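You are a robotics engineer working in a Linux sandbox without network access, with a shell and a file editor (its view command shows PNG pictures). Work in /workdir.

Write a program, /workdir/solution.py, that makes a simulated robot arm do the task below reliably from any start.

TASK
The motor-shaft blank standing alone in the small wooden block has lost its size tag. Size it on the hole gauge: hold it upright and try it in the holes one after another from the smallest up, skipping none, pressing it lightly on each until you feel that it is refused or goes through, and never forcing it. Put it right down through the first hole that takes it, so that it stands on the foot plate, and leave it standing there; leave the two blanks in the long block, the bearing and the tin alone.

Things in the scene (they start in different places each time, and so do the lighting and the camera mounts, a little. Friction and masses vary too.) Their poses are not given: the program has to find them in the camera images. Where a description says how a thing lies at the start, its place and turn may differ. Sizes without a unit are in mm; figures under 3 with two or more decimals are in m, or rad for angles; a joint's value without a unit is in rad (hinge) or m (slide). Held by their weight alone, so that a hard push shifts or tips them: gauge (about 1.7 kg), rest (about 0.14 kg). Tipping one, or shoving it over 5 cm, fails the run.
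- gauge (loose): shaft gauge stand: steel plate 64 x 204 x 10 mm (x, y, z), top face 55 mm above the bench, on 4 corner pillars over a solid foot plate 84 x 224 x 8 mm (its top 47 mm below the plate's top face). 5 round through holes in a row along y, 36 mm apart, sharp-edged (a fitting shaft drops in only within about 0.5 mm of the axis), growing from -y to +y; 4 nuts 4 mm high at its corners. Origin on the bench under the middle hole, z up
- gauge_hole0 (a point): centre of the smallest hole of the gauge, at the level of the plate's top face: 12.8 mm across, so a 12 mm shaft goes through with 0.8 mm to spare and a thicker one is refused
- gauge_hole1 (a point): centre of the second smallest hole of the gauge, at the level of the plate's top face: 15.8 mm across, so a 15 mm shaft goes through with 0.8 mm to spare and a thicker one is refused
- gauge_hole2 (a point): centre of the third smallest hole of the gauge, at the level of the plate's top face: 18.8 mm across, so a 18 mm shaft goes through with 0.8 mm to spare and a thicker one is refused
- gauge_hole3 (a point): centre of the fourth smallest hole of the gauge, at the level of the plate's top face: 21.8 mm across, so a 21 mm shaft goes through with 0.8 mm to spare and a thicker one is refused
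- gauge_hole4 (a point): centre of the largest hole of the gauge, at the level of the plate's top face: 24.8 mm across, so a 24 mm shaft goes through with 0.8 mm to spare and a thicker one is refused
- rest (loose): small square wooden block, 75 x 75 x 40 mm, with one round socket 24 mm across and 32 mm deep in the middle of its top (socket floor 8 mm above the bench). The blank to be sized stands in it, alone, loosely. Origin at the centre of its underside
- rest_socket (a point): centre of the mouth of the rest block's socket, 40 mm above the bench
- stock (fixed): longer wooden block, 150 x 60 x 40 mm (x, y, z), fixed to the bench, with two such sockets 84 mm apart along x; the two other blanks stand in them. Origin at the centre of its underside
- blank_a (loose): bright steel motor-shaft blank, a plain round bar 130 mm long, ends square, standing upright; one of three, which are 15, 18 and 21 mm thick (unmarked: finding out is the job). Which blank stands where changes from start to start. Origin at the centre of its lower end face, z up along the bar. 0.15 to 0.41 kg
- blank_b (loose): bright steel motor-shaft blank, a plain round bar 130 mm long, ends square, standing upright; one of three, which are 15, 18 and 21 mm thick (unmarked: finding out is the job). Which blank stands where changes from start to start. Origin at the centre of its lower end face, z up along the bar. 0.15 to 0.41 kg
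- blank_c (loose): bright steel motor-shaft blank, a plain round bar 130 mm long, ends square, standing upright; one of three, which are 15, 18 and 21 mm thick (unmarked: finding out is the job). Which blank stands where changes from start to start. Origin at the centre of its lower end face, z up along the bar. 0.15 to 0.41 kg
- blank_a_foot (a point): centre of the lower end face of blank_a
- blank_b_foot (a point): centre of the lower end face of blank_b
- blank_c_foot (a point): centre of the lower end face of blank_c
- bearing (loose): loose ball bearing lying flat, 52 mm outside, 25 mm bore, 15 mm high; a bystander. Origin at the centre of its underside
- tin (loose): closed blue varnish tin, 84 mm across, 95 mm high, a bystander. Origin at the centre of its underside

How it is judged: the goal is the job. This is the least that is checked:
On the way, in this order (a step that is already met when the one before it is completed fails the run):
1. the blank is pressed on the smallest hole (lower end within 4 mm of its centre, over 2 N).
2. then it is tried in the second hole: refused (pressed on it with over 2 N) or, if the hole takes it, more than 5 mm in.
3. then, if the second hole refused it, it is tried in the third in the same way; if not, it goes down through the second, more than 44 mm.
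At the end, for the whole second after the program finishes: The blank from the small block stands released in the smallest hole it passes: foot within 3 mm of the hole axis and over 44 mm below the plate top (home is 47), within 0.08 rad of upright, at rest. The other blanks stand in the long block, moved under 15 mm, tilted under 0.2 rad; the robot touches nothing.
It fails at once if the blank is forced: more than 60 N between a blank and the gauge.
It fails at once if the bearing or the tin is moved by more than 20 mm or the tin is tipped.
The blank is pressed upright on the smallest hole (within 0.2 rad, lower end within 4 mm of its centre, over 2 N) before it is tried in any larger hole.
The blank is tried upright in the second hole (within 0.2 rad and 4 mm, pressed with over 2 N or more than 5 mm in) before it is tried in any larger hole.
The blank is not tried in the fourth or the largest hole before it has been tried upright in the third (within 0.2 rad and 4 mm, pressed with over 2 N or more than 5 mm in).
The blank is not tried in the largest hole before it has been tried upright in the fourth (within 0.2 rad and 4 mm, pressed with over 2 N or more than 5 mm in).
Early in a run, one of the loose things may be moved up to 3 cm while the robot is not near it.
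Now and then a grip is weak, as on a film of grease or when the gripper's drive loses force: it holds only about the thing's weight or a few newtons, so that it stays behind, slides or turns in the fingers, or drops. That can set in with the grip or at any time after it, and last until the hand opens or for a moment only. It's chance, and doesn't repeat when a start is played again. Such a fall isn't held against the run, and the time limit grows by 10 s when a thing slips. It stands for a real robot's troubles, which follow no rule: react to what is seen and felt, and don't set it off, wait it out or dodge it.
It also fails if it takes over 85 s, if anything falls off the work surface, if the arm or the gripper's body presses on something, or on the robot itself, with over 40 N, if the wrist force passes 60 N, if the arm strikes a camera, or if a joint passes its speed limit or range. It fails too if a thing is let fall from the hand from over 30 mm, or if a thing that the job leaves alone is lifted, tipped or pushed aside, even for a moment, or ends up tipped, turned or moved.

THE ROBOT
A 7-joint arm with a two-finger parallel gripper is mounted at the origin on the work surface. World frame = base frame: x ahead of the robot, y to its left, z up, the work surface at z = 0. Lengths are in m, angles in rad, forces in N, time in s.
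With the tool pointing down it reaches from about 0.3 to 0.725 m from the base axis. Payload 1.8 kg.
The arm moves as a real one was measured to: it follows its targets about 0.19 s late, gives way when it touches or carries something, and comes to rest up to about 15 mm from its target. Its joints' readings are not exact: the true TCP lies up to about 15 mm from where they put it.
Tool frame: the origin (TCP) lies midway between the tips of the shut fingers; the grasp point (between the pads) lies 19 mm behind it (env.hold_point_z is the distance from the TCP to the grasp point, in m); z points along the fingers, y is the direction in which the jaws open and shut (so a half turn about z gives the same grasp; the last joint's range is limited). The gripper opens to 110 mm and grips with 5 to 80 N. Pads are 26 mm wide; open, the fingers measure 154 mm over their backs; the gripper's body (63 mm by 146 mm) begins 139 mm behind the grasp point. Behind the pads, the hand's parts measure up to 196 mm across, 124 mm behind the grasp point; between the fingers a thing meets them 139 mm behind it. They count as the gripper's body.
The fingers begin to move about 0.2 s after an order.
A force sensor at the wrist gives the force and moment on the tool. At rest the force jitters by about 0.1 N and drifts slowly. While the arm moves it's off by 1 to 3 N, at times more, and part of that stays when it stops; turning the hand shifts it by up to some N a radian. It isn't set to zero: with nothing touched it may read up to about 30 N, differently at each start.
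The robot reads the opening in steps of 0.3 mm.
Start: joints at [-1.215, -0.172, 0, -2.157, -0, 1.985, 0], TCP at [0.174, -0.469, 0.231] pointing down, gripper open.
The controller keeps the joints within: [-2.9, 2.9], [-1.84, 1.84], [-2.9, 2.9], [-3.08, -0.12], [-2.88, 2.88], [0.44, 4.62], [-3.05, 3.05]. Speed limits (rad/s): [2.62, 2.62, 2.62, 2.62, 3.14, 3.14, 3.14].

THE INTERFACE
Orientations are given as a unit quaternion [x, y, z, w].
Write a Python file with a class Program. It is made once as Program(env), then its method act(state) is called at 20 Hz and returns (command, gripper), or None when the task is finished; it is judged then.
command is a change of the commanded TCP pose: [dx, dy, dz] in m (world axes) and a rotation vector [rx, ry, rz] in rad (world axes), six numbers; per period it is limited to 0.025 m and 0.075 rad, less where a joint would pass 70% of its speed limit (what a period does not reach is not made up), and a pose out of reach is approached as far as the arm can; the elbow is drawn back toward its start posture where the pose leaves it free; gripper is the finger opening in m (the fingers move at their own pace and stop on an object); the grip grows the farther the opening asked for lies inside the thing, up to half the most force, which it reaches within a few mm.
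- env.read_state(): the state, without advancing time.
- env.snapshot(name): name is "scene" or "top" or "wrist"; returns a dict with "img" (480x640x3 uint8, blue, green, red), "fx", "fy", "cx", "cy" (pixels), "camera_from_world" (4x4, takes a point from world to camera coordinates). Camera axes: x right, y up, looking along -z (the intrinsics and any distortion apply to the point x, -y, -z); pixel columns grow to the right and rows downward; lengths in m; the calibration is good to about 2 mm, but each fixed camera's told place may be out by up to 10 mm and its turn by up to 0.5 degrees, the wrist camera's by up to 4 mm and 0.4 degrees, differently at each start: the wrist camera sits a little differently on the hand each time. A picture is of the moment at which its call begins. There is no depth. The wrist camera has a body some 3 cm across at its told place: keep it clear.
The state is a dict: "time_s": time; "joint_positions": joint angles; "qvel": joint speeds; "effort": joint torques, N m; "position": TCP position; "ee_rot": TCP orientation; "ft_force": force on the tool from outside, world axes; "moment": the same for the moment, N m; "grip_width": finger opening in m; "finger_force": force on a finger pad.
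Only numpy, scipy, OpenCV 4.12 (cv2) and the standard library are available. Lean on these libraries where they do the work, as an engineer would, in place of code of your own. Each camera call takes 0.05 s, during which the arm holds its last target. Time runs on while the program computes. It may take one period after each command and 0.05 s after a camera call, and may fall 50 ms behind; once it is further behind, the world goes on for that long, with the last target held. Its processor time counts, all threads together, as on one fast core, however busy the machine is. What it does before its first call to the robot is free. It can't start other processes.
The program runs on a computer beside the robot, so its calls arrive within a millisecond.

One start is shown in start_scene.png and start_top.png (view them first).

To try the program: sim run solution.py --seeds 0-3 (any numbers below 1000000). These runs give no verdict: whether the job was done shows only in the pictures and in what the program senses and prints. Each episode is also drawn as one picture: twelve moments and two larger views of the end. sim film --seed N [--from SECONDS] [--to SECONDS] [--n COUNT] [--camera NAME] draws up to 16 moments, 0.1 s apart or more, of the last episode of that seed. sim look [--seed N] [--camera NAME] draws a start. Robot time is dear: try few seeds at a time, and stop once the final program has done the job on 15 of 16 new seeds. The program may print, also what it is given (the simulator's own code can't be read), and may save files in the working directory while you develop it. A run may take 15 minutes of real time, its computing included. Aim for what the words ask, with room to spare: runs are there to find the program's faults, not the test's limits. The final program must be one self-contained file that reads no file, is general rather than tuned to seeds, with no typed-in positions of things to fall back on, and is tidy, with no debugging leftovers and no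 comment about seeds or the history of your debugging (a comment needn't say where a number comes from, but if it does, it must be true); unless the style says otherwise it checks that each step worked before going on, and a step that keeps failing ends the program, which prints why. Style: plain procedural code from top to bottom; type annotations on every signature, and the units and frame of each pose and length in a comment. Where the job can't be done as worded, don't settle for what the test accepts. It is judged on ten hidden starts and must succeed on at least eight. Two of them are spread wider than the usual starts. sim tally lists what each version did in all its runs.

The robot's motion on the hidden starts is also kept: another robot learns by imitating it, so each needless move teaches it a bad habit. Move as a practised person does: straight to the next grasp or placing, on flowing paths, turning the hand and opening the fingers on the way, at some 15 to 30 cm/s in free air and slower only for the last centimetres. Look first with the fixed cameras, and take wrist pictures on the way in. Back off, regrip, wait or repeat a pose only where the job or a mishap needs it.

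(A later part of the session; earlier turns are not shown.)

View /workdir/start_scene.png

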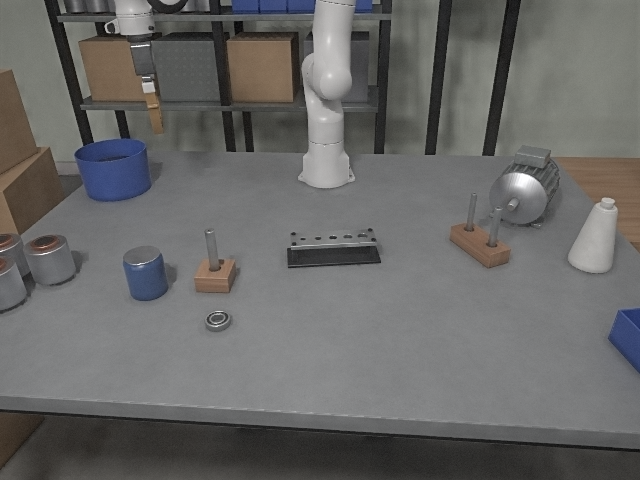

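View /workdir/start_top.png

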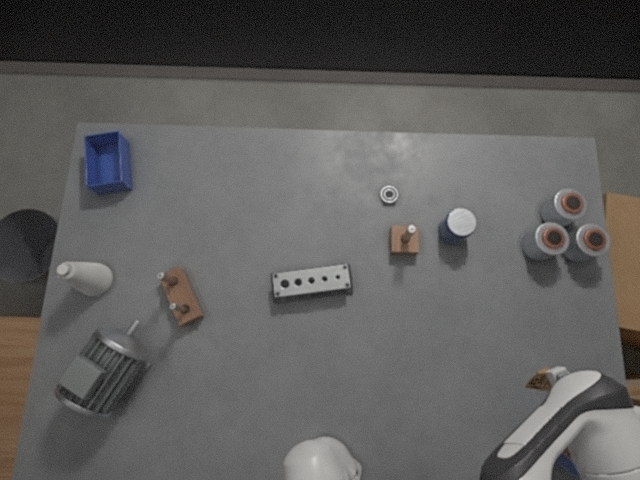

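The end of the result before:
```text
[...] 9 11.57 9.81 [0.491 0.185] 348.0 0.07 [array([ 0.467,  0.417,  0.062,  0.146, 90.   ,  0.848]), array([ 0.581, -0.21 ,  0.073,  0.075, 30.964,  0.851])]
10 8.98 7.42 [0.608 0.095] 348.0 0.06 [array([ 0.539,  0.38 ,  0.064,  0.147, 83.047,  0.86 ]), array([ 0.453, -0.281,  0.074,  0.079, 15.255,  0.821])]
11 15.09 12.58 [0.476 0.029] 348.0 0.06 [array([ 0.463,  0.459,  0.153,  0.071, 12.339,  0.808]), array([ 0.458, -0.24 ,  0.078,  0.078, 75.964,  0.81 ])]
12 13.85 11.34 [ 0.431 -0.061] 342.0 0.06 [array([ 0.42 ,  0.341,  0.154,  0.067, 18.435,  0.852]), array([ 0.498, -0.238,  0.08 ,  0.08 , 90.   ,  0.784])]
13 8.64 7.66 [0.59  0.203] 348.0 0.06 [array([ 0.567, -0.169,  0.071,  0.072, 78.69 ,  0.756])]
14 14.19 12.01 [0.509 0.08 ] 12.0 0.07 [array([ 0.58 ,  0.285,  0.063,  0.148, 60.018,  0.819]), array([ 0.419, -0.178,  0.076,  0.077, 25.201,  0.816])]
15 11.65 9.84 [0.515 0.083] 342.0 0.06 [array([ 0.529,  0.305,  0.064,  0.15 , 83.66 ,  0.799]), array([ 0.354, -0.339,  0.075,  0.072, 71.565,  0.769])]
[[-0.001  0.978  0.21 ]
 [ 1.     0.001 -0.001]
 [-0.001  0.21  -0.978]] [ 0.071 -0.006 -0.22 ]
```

```bash
cd /workdir; { sed '/^if __name__/,$d' vis0.py; cat <<'E'
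import pickle,time
class Program:
    def __init__(s,env):
        s.env=env; s.log=[]; s.shots=[]; s.g=s.run(); s.st=None
    def act(s,st):
        s.st=st
        r=next(s.g,None)
        if r is None: pickle.dump((s.log,s.shots),open('/workdir/data/x%d.pkl'%time.time(),'wb'))
        else: s.log.append((st,s.p.copy(),s.R.as_quat()))
        return r
    def snap(s): 
        st=s.env.read_state(); s.shots.append((s.env.snapshot('wrist'),st))
    def move(s,p,R,T,w=0.11,snap=0):
        p0,R0=s.p.copy(),s.R; rv=(R*R0.inv()).as_rotvec(); n=int(T*20)
        for i in range(1,n+1):
            u=i/n; u=u**3*(10-15*u+6*u*u)
            pn=p0+(p-p0)*u; Rn=Rot.from_rotvec(rv*u)*R0
            c=np.r_[pn-s.p,(Rn*s.R.inv()).as_rotvec()]; s.p,s.R=pn,Rn
            if snap and i%snap==0: s.snap()
            yield c,w
    def wait(s,T,w=0.11):
        for i in range(int(T*20)): yield np.zeros(6),w
    def run(s):
        top=s.env.snapshot('top'); _,gp,gy=find_gauge(top)[0]
        r=[r for r in find_rest(top) if 0.06<r[1]<0.095 and 0.06<r[2]<0.095][0][0]
        s.p=s.st['position'].copy(); s.R=Rot.from_quat(s.st['ee_rot'])
        down=lambda y: Rot.from_euler('z',y)*Rot.from_euler('x',np.pi)
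        yield from s.move(np.r_[r,0.19],down(gy),2.2,snap=8)
        yield from s.wait(1); s.snap()
        yield from s.move(np.r_[r,0.155],down(gy),0.6)
        yield from s.wait(0.6); s.snap()
        yield from s.move(np.r_[gp,0.20],down(gy),2.2,w=0.03,snap=8)
        yield from s.wait(1,0.03); s.snap()
        yield from s.move(np.r_[gp,0.145],down(gy),0.6,w=0.018)
        yield from s.wait(1,0.018); s.snap()
        for ax in range(3):
            e=np.eye(3)[ax]
            for d in (0.008,-0.016,0.008):
                for i in range(int(abs(d)/0.0004)):
                    c=e*0.0004*np.sign(d); s.p=s.p+c; yield np.r_[c,0,0,0],0.018
                yield from s.wait(0.5,0.018); s.snap()
E
} > probe2.py; sim run probe2.py --seeds 0-1; ls data; python3 -c "import matplotlib"
```

```text
seed 0: ran (28.2 s)
  peaks (forces smoothed over 0.04 s; joint_speed as a share of its limit): {'wrist_N': 1.57, 'joint_speed': 0.16}
seed 1: ran (28.2 s)
  peaks (forces smoothed over 0.04 s; joint_speed as a share of its limit): {'wrist_N': 1.74, 'joint_speed': 0.19}
seed 0 drawn, picture: /workdir/pics/film_18_0.png
seed 1 drawn, picture: /workdir/pics/film_18_1.png
2 run
start00.pkl
start01.pkl
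start02.pkl
start03.pkl
start04.pkl
start05.pkl
start06.pkl
start07.pkl
start08.pkl
start09.pkl
start10.pkl
start11.pkl
start12.pkl
start13.pkl
start14.pkl
start15.pkl
x1799221757.pkl
Traceback (most recent call last):
  File "<string>", line 1, in <module>
    import matplotlib
ModuleNotFoundError: No module named 'matplotlib'
```

```bash
cd /workdir; cat > plt.py <<'E'
import cv2,numpy as np
COL=[(200,0,0),(0,150,0),(0,0,220),(0,0,0),(200,0,200),(0,160,200),(160,160,0)]
def plot(fn,t,panels,W=1500,H=220):
    ims=[]
    for name,Y in panels:
        Y=np.array(Y,float).reshape(len(t),-1); im=np.full((H,W,3),255,np.uint8); lo,hi=np.nanmin(Y),np.nanmax(Y)+1e-9
        fx=lambda x:60+(x-t[0])/(t[-1]-t[0])*(W-70); fy=lambda y:H-15-(y-lo)/(hi-lo)*(H-30)
        for v in np.linspace(lo,hi,6):
            cv2.line(im,(60,int(fy(v))),(W,int(fy(v))),(225,)*3); cv2.putText(im,'%.4g'%v,(0,int(fy(v))),0,0.4,(0,0,0))
        for v in np.arange(np.ceil(t[0]),t[-1]):
            cv2.line(im,(int(fx(v)),0),(int(fx(v)),H),(225,)*3); cv2.putText(im,'%d'%v,(int(fx(v)),H-2),0,0.4,(0,0,0))
        for k in range(Y.shape[1]): cv2.polylines(im,[(np.c_[fx(t),fy(Y[:,k])]*16).astype(np.int32)],False,COL[k],1,cv2.LINE_AA,4)
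        cv2.putText(im,name,(70,12),0,0.5,(0,0,0)); ims.append(im)
    cv2.imwrite(fn,np.vstack(ims))
E
python3 - <<'E'
import pickle,glob,numpy as np,cv2
from plt import plot
from scipy.spatial.transform import Rotation as Rot
log,shots=pickle.load(open(glob.glob('data/x*')[0],'rb'))
t=np.array([l[0]['time_s'] for l in log]);P=np.array([l[0]['position'] for l in log]);C=np.array([l[1] for l in log])
F=np.array([l[0]['ft_force'] for l in log]);M=np.array([l[0]['moment'] for l in log])
E=np.array([(Rot.from_quat(l[0]['ee_rot'])*Rot.from_quat(l[2]).inv()).as_rotvec() for l in log])
plot('pics/p.png',t,[('err mm',(P-C)*1e3),('rot err',E*1e3),('F',F-F[0]),('M',M-M[0]),('w',[l[0]['grip_width'] for l in log])])
k=t>10.3
plot('pics/p2.png',t[k],[('xyz'[a],np.c_[P[k,a],C[k,a]]*1e3) for a in range(3)]+[('rot',E[k]*1e3),('F',F[k]-F[k][0])])
print(len(shots),np.diff(t).max(), [round(s[1]['time_s'],2) for s in shots])
cv2.imwrite('pics/w.png',np.vstack([np.hstack([shots[i][0]['img'] for i in r]) for r in((2,3,5),(6,9,10),(11,12,13))]))
E
```

View /workdir/pics/p.png

View /workdir/pics/p2.png

View /workdir/pics/w.png

```text
23 0.10000000000000142 [0.4, 0.85, 1.3, 1.75, 2.2, 3.5, 4.75, 5.15, 5.6, 6.05, 6.5, 6.95, 8.25, 9.9, 11.45, 14.0, 15.55, 17.1, 19.65, 21.2, 22.75, 25.3, 26.85]
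```

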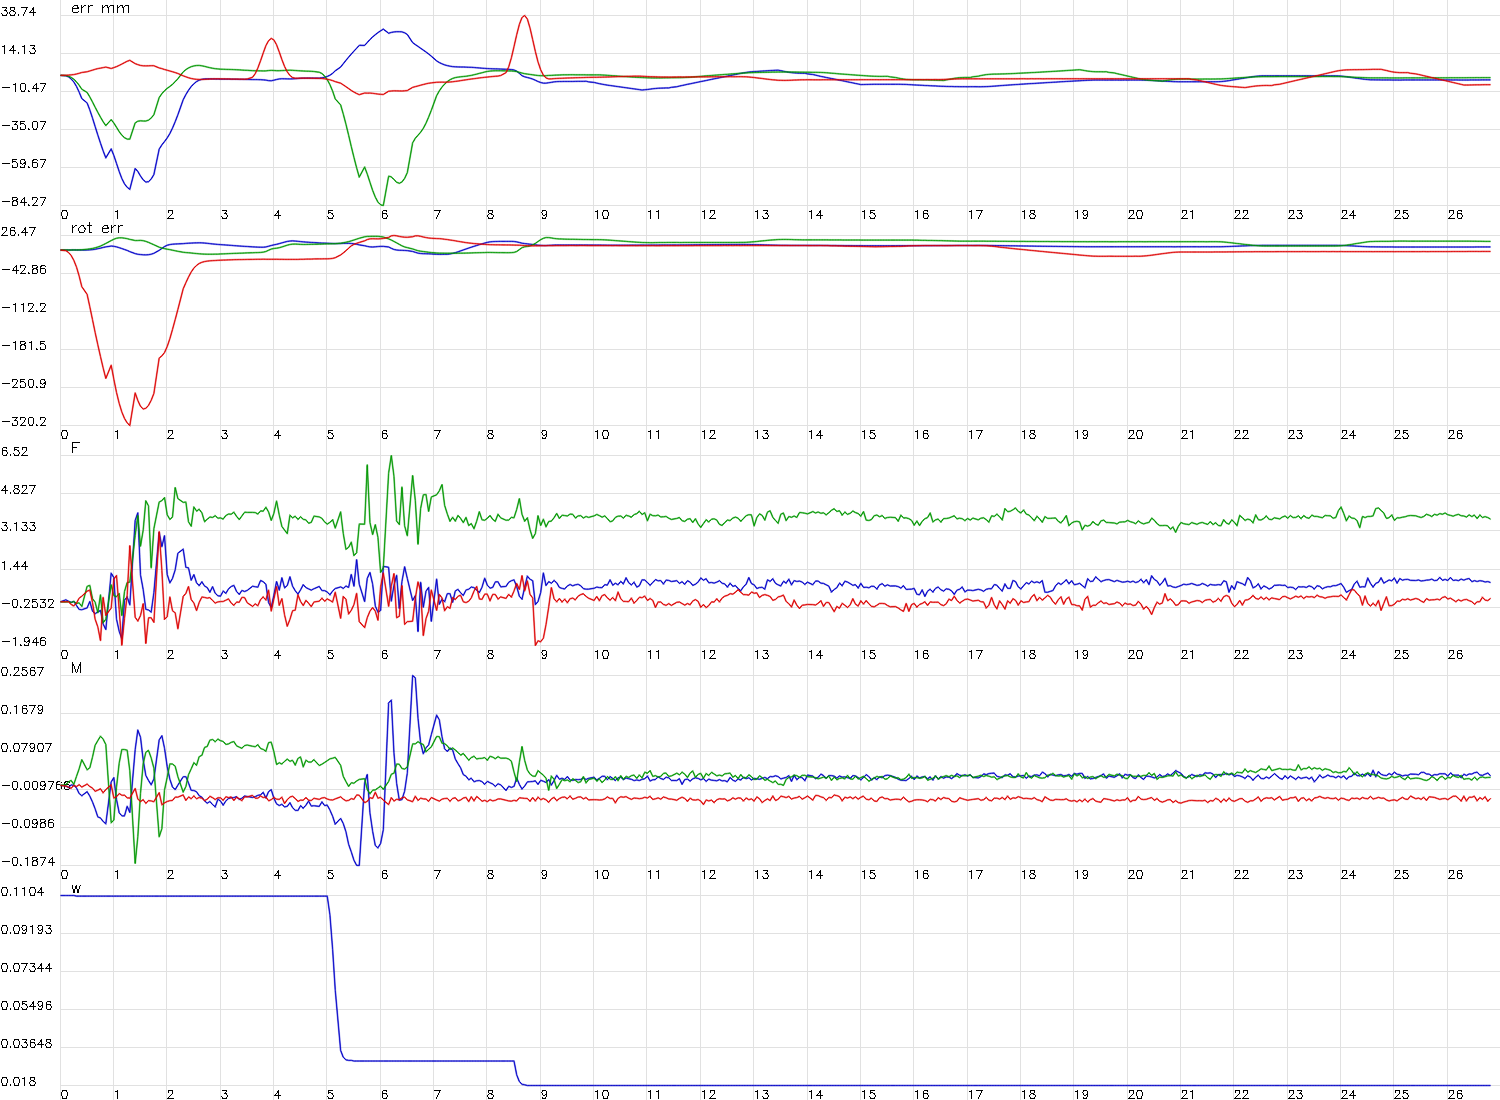

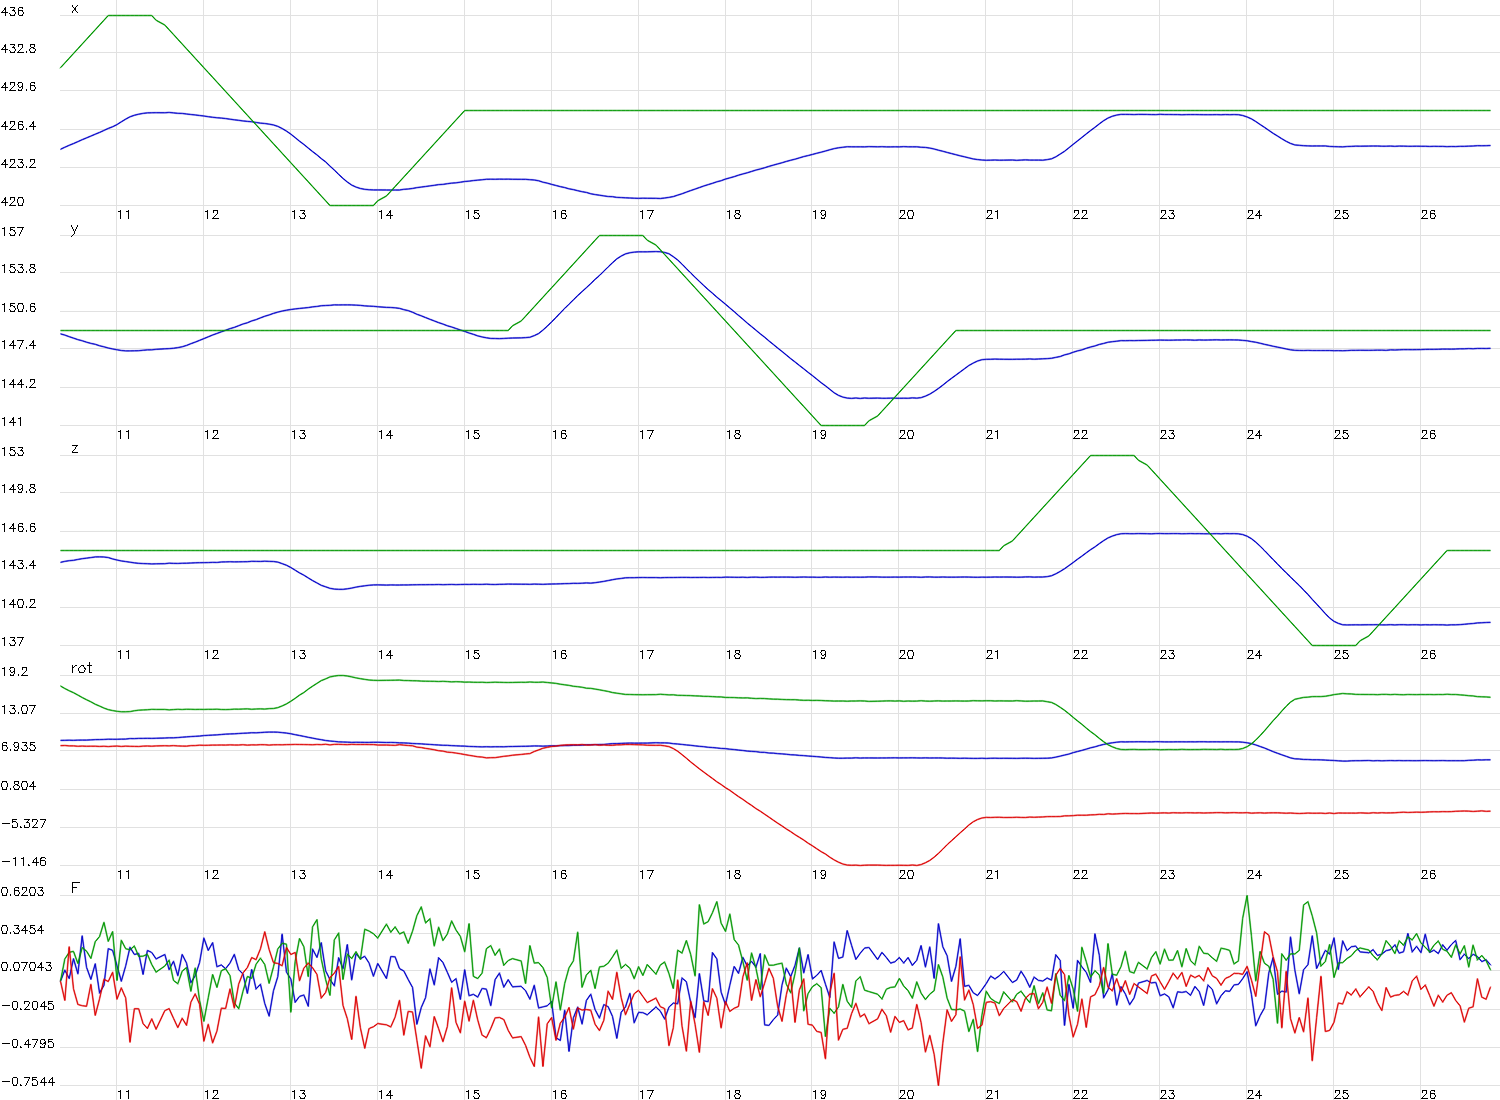

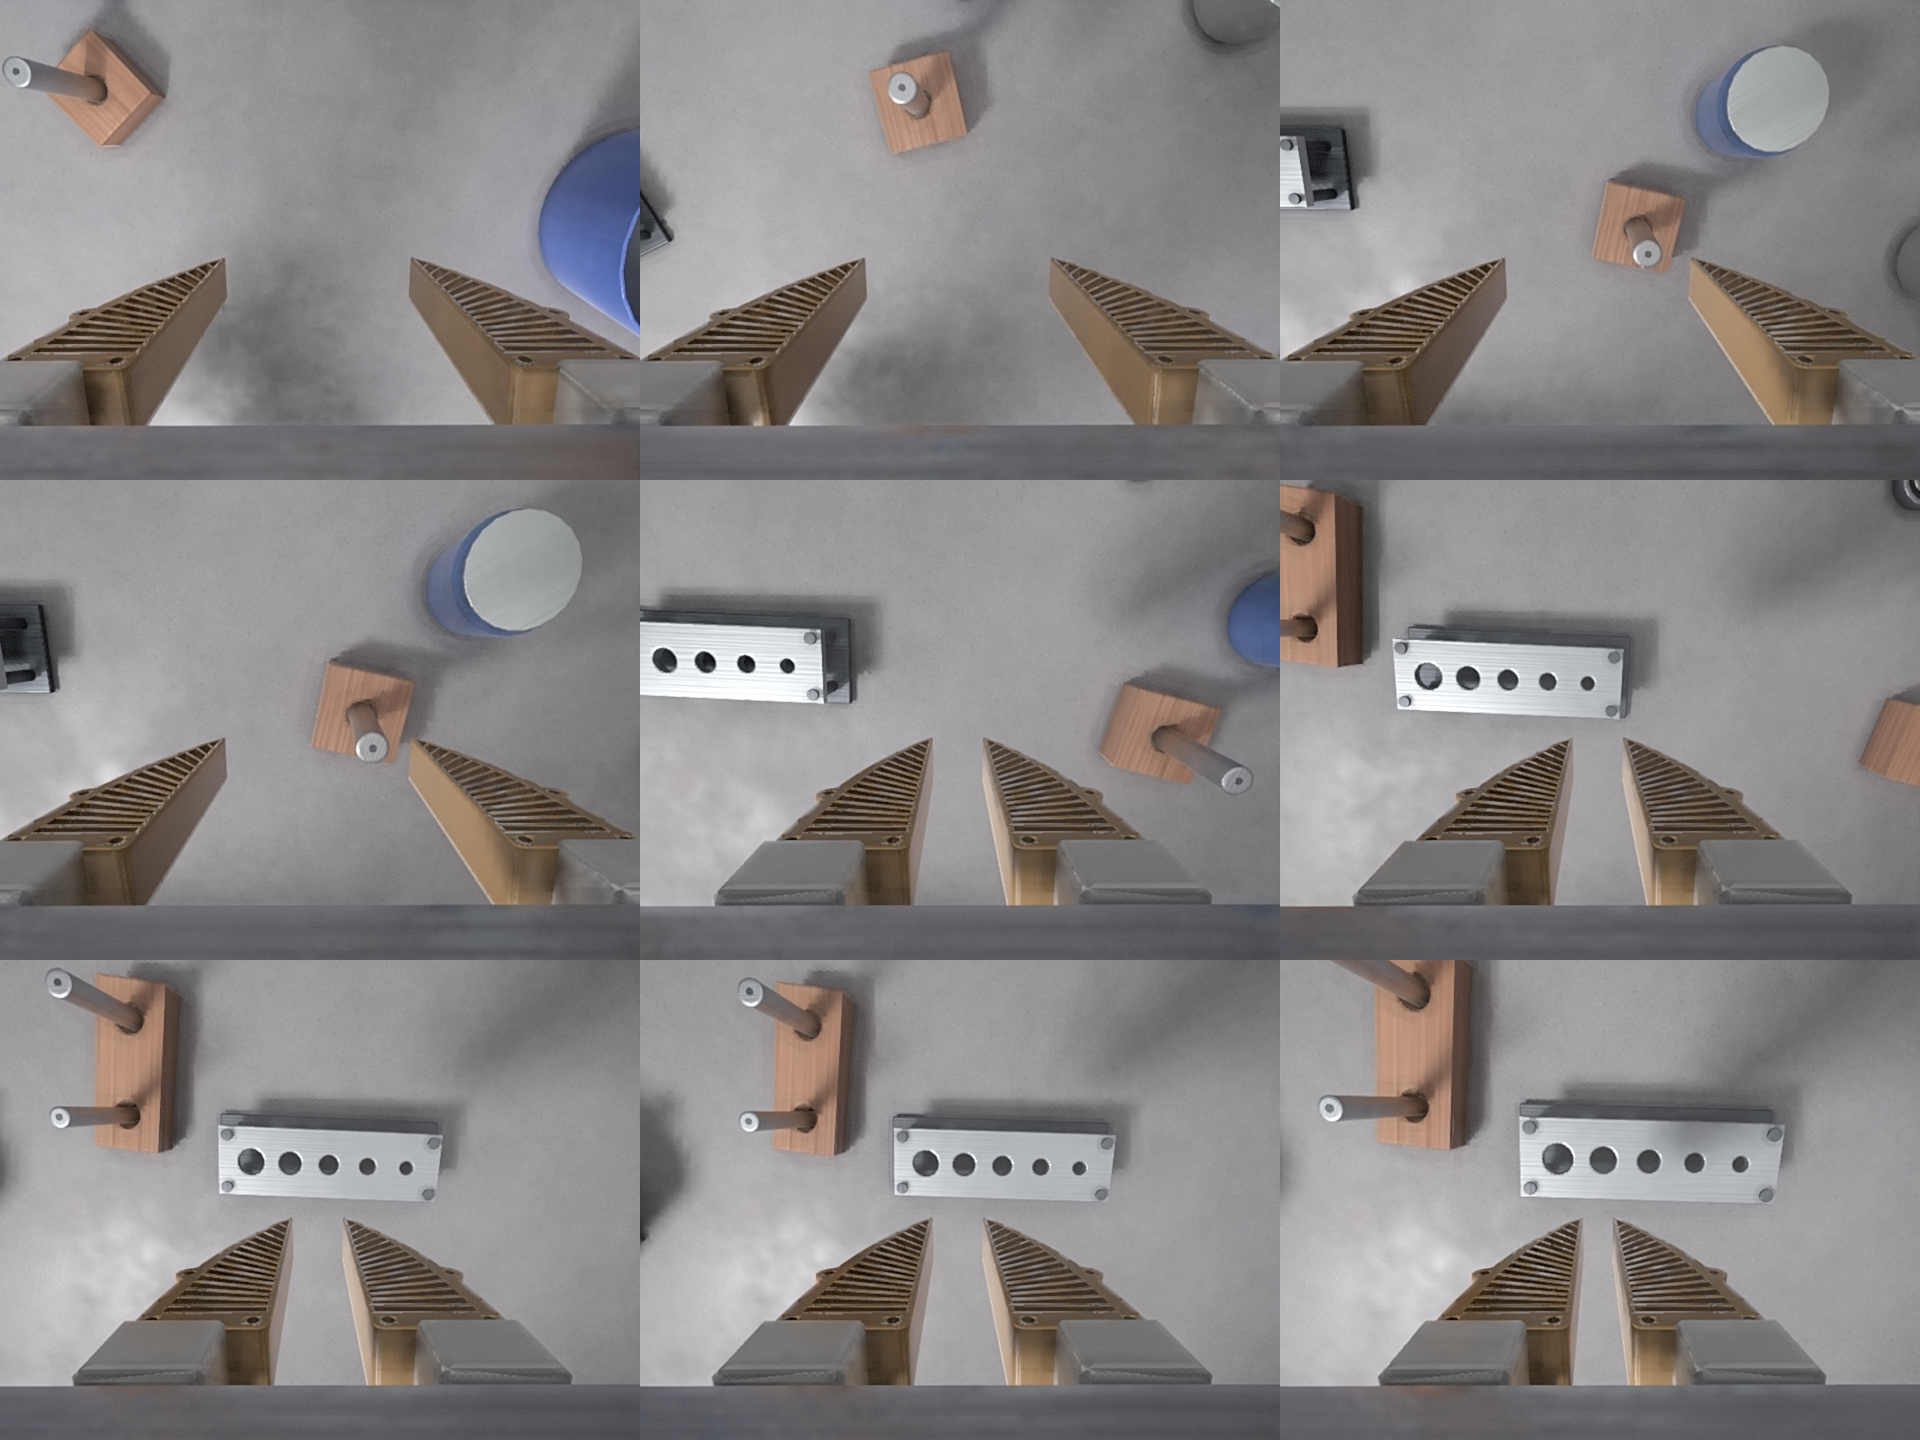

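```bash
cd /workdir; cat > kin.py <<'E'
import numpy as np
from scipy.spatial.transform import Rotation as Rot
DH=[(0,.333,0),(0,0,-1),(0,.316,1),(.0825,0,1),(-.0825,.384,-1),(0,0,1),(.088,0,1)]
TOOL=np.eye(4); TOOL[2,3]=.107
def fk(q,tool=None):
    T=np.eye(4);ax=[];o=[]
    for (a,d,al),t in zip(DH,q):
        ca,sa=(1,0) if al==0 else (0,al); c,s=np.cos(t),np.sin(t)
        T=T@np.array([[c,-s,0,a],[s*ca,c*ca,-sa,-sa*d],[s*sa,c*sa,ca,ca*d],[0,0,0,1]]); ax.append(T[:3,2]);o.append(T[:3,3])
    T=T@(TOOL if tool is None else tool); ax=np.array(ax)
    return T,np.vstack([np.cross(ax,T[:3,3]-np.array(o)).T,ax.T])
def pose(p,q):
    T=np.eye(4);T[:3,:3]=Rot.from_quat(q).as_matrix();T[:3,3]=p;return T
def err(A,B): return np.r_[A[:3,3]-B[:3,3],Rot.from_matrix(A[:3,:3]@B[:3,:3].T).as_rotvec()]
E
python3 - <<'E'
import pickle,glob,numpy as np,cv2
from plt import plot
from kin import *
np.set_printoptions(precision=5,suppress=True,linewidth=150)
log,shots=pickle.load(open(glob.glob('data/x*')[0],'rb'))
for i in (0,50,150,300):
    s=log[i][0]; tool=np.linalg.inv(fk(s['joint_positions'],np.eye(4))[0])@pose(s['position'],s['ee_rot']); print(tool[:3].ravel(),s['joint_positions'])
q0=np.array([-1.215,-0.172,0,-2.157,0,1.985,0]);print(fk(q0,tool)[0], log[0][0]['position'])
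t=np.array([l[0]['time_s'] for l in log]);Q=np.array([l[0]['joint_positions'] for l in log]);V=np.array([l[0]['qvel'] for l in log]);U=np.array([l[0]['effort'] for l in log])
QT=[]
for l in log:
    q=l[0]['joint_positions'].copy()
    for k in range(4):
        T,J=fk(q,tool); q+=np.linalg.pinv(J)@err(pose(l[1],l[2]),T)
    QT.append(q)
QT=np.array(QT)
plot('pics/p.png',t,[('q%d'%(j+1),Q[:,j]) for j in (0,2,4)]+[('eff',U[:,[0,2,4,6]])])
k=t>9
plot('pics/p2.png',t[k],[('q%d'%(j+1),np.c_[Q[k,j]-Q[k,j][0],QT[k,j]-Q[k,j][0],(U[k,j]-U[k,j].mean())/1000*3]*1e3) for j in range(7)],H=200)
E
```

View /workdir/pics/p.png

View /workdir/pics/p2.png

```text
[ 1.     -0.     -0.     -0.      0.      1.     -0.     -0.      0.      0.      1.      0.3483] [-1.215   -0.16912  0.      -2.15643  0.       1.98501 -0.00001]
[ 1.     -0.      0.      0.      0.      1.     -0.     -0.     -0.      0.      1.      0.3483] [-0.69953  0.11216  0.24623 -1.93746 -0.01523  2.04822 -0.74223]
[ 1.      0.      0.      0.     -0.      1.     -0.     -0.     -0.      0.      1.      0.3483] [ 0.03633 -0.29576  0.27558 -2.35641  0.10626  2.07787 -0.07409]
[ 1.      0.      0.      0.     -0.      1.     -0.     -0.      0.      0.      1.      0.3483] [ 0.29659 -0.22646  0.03388 -2.45006  0.02589  2.20888 -0.00765]
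[[ 0.34834 -0.93737  0.       0.17414]
 [-0.93737 -0.34834  0.      -0.46862]
 [ 0.      -0.      -1.       0.23114]
 [ 0.       0.       0.       1.     ]] [ 0.17413 -0.46857  0.22997]
```

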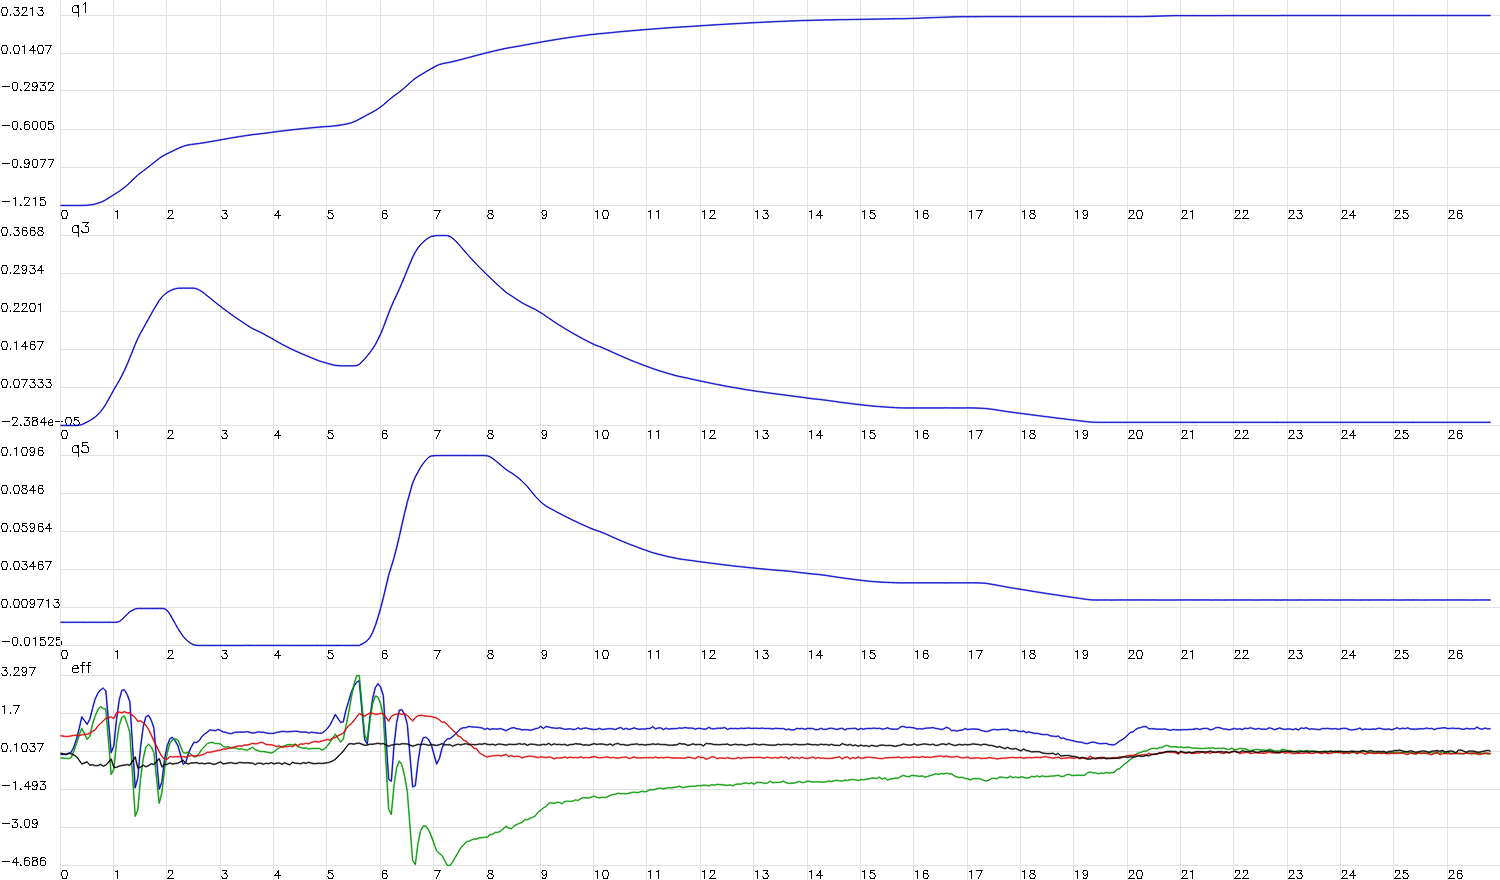

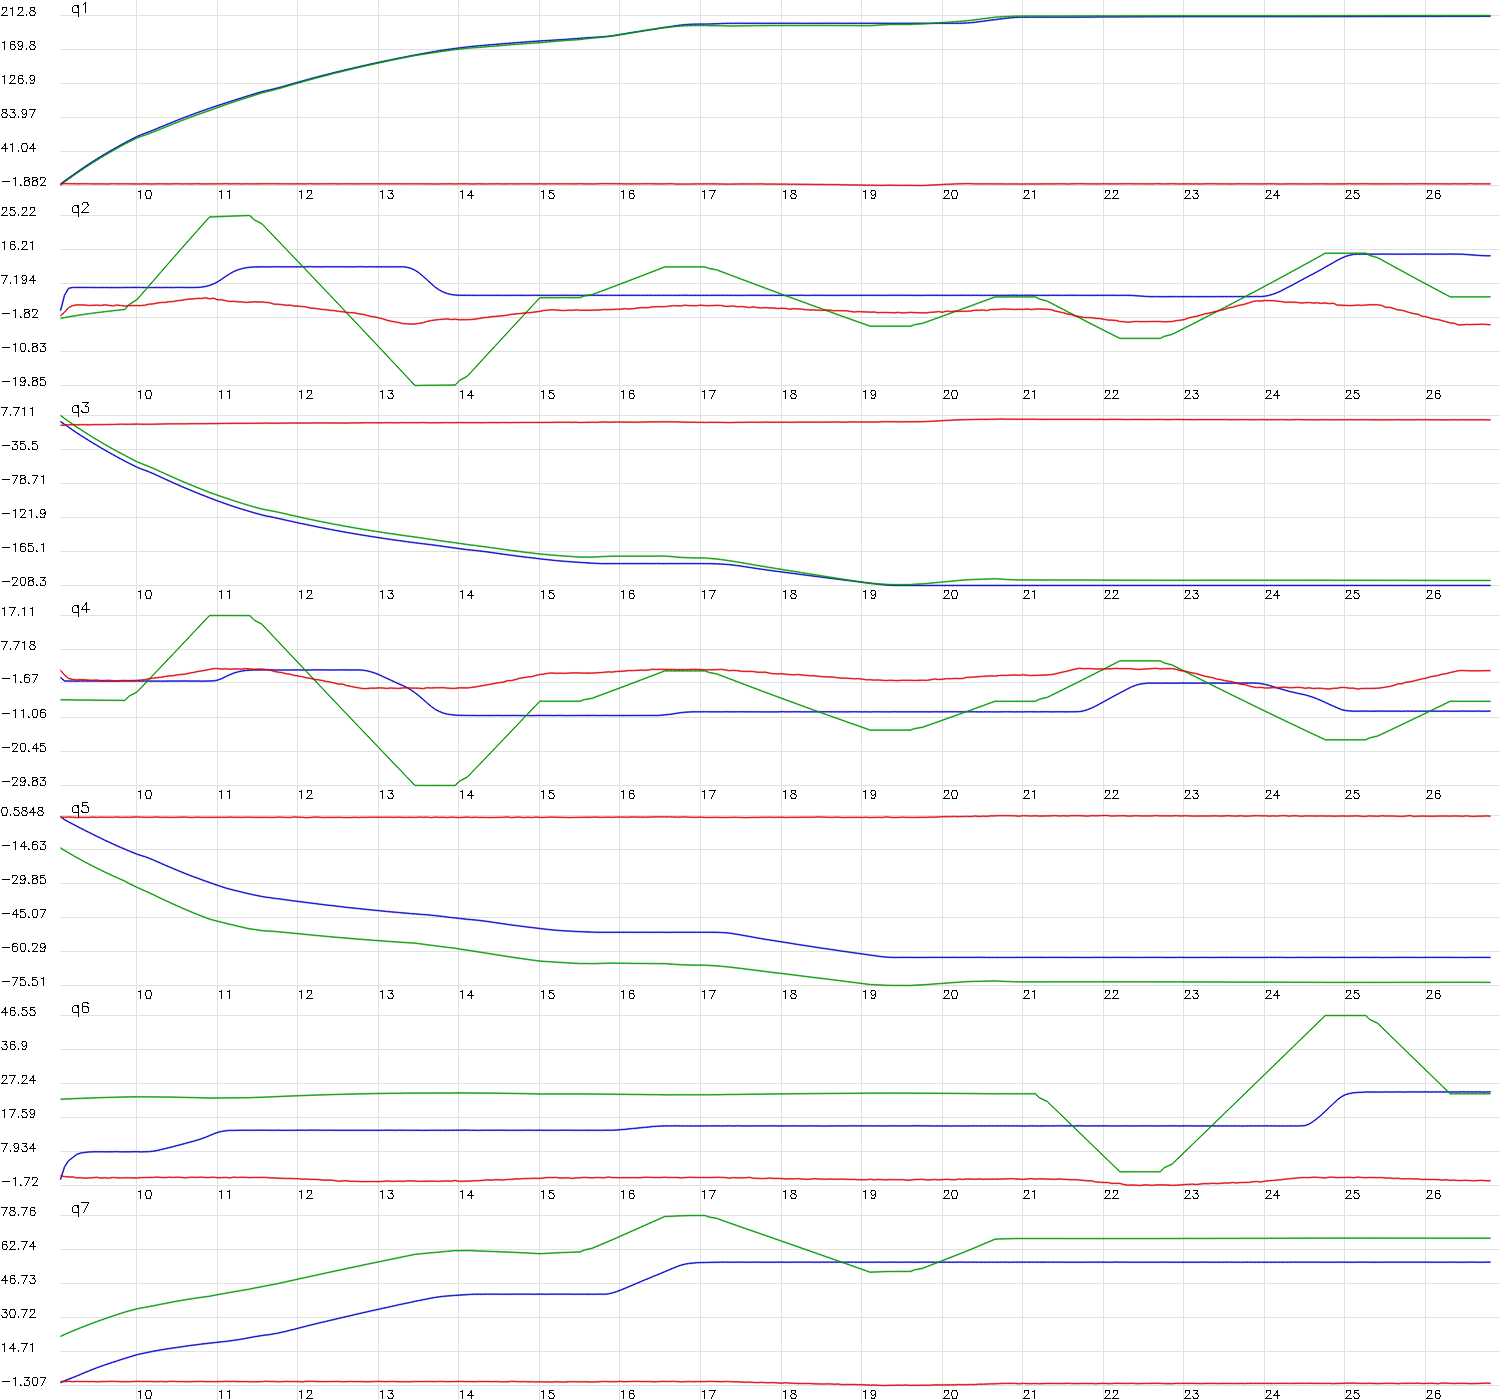

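```bash
cd /workdir; sed -i 's/TOOL\[2,3\]=.107/TOOL[2,3]=.3483/' kin.py; cat > ident.py <<'E'
import pickle,glob,numpy as np,cv2,sys
from plt import plot
from kin import *
from scipy.optimize import least_squares
np.set_printoptions(precision=4,suppress=True,linewidth=150)
log,shots=pickle.load(open(glob.glob('data/x*')[0],'rb'))
q0=np.array([-1.215,-0.172,0,-2.157,0,1.985,0])
t=np.array([l[0]['time_s'] for l in log]);Q=np.array([l[0]['joint_positions'] for l in log]);V=np.array([l[0]['qvel'] for l in log]);U=np.array([l[0]['effort'] for l in log])
T0=fk(q0)[0]; P0=pose(log[0][0]['position'],log[0][0]['ee_rot'])
def targets(g,w,off=1):
    q=q0.copy();o=[]
    for l in log:
        C=pose(l[1],l[2]); C[:3,3]+=off*(T0[:3,3]-P0[:3,3]); 
        if off: C[:3,:3]=C[:3,:3]@P0[:3,:3].T@T0[:3,:3]
        T,J=fk(q);Ji=np.linalg.pinv(J); q=q+Ji@err(C,T)+(np.eye(7)-Ji@J)@(g*w*(q0-q))
        T,J=fk(q); q=q+np.linalg.pinv(J)@err(C,T)
        o.append(q)
    return np.array(o)
if __name__=='__main__':
  for name,w in [('all',[1]*7),('q3',[0,0,1,0,0,0,0]),('no1',[0,1,1,1,1,1,1]),('no17',[0,1,1,1,1,1,0])]:
    w=np.array(w)
    f=lambda x:(targets(x[0],w)[:-4,2]-Q[4:,2])
    r=least_squares(f,[0.03],diff_step=1e-3); print(name,r.x,r.fun.std(),r.fun[::40])
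E
python3 ident.py
```

```text
all [1.8763] 0.21640570222320998 [0.     0.1377 0.2723 0.2603 0.4688 0.589  0.6257 0.6548 0.6756 0.6762 0.6899 0.6864 0.6953]
q3 [0.0358] 0.00782473324511163 [ 0.     -0.0109 -0.0163  0.0073  0.0147  0.0067 -0.0014 -0.0067 -0.0099 -0.0095 -0.     -0.003  -0.0045]
no1 [0.0343] 0.012007513903736415 [ 0.     -0.0093  0.0227  0.0201 -0.0019 -0.0061 -0.0086 -0.0097 -0.0095 -0.0074  0.0021  0.     -0.001 ]
no17 [0.0327] 0.006203427338716825 [ 0.     -0.0056 -0.0107  0.0108  0.009   0.0049 -0.0013 -0.0066 -0.0096 -0.0092  0.0001 -0.0029 -0.0044]
```

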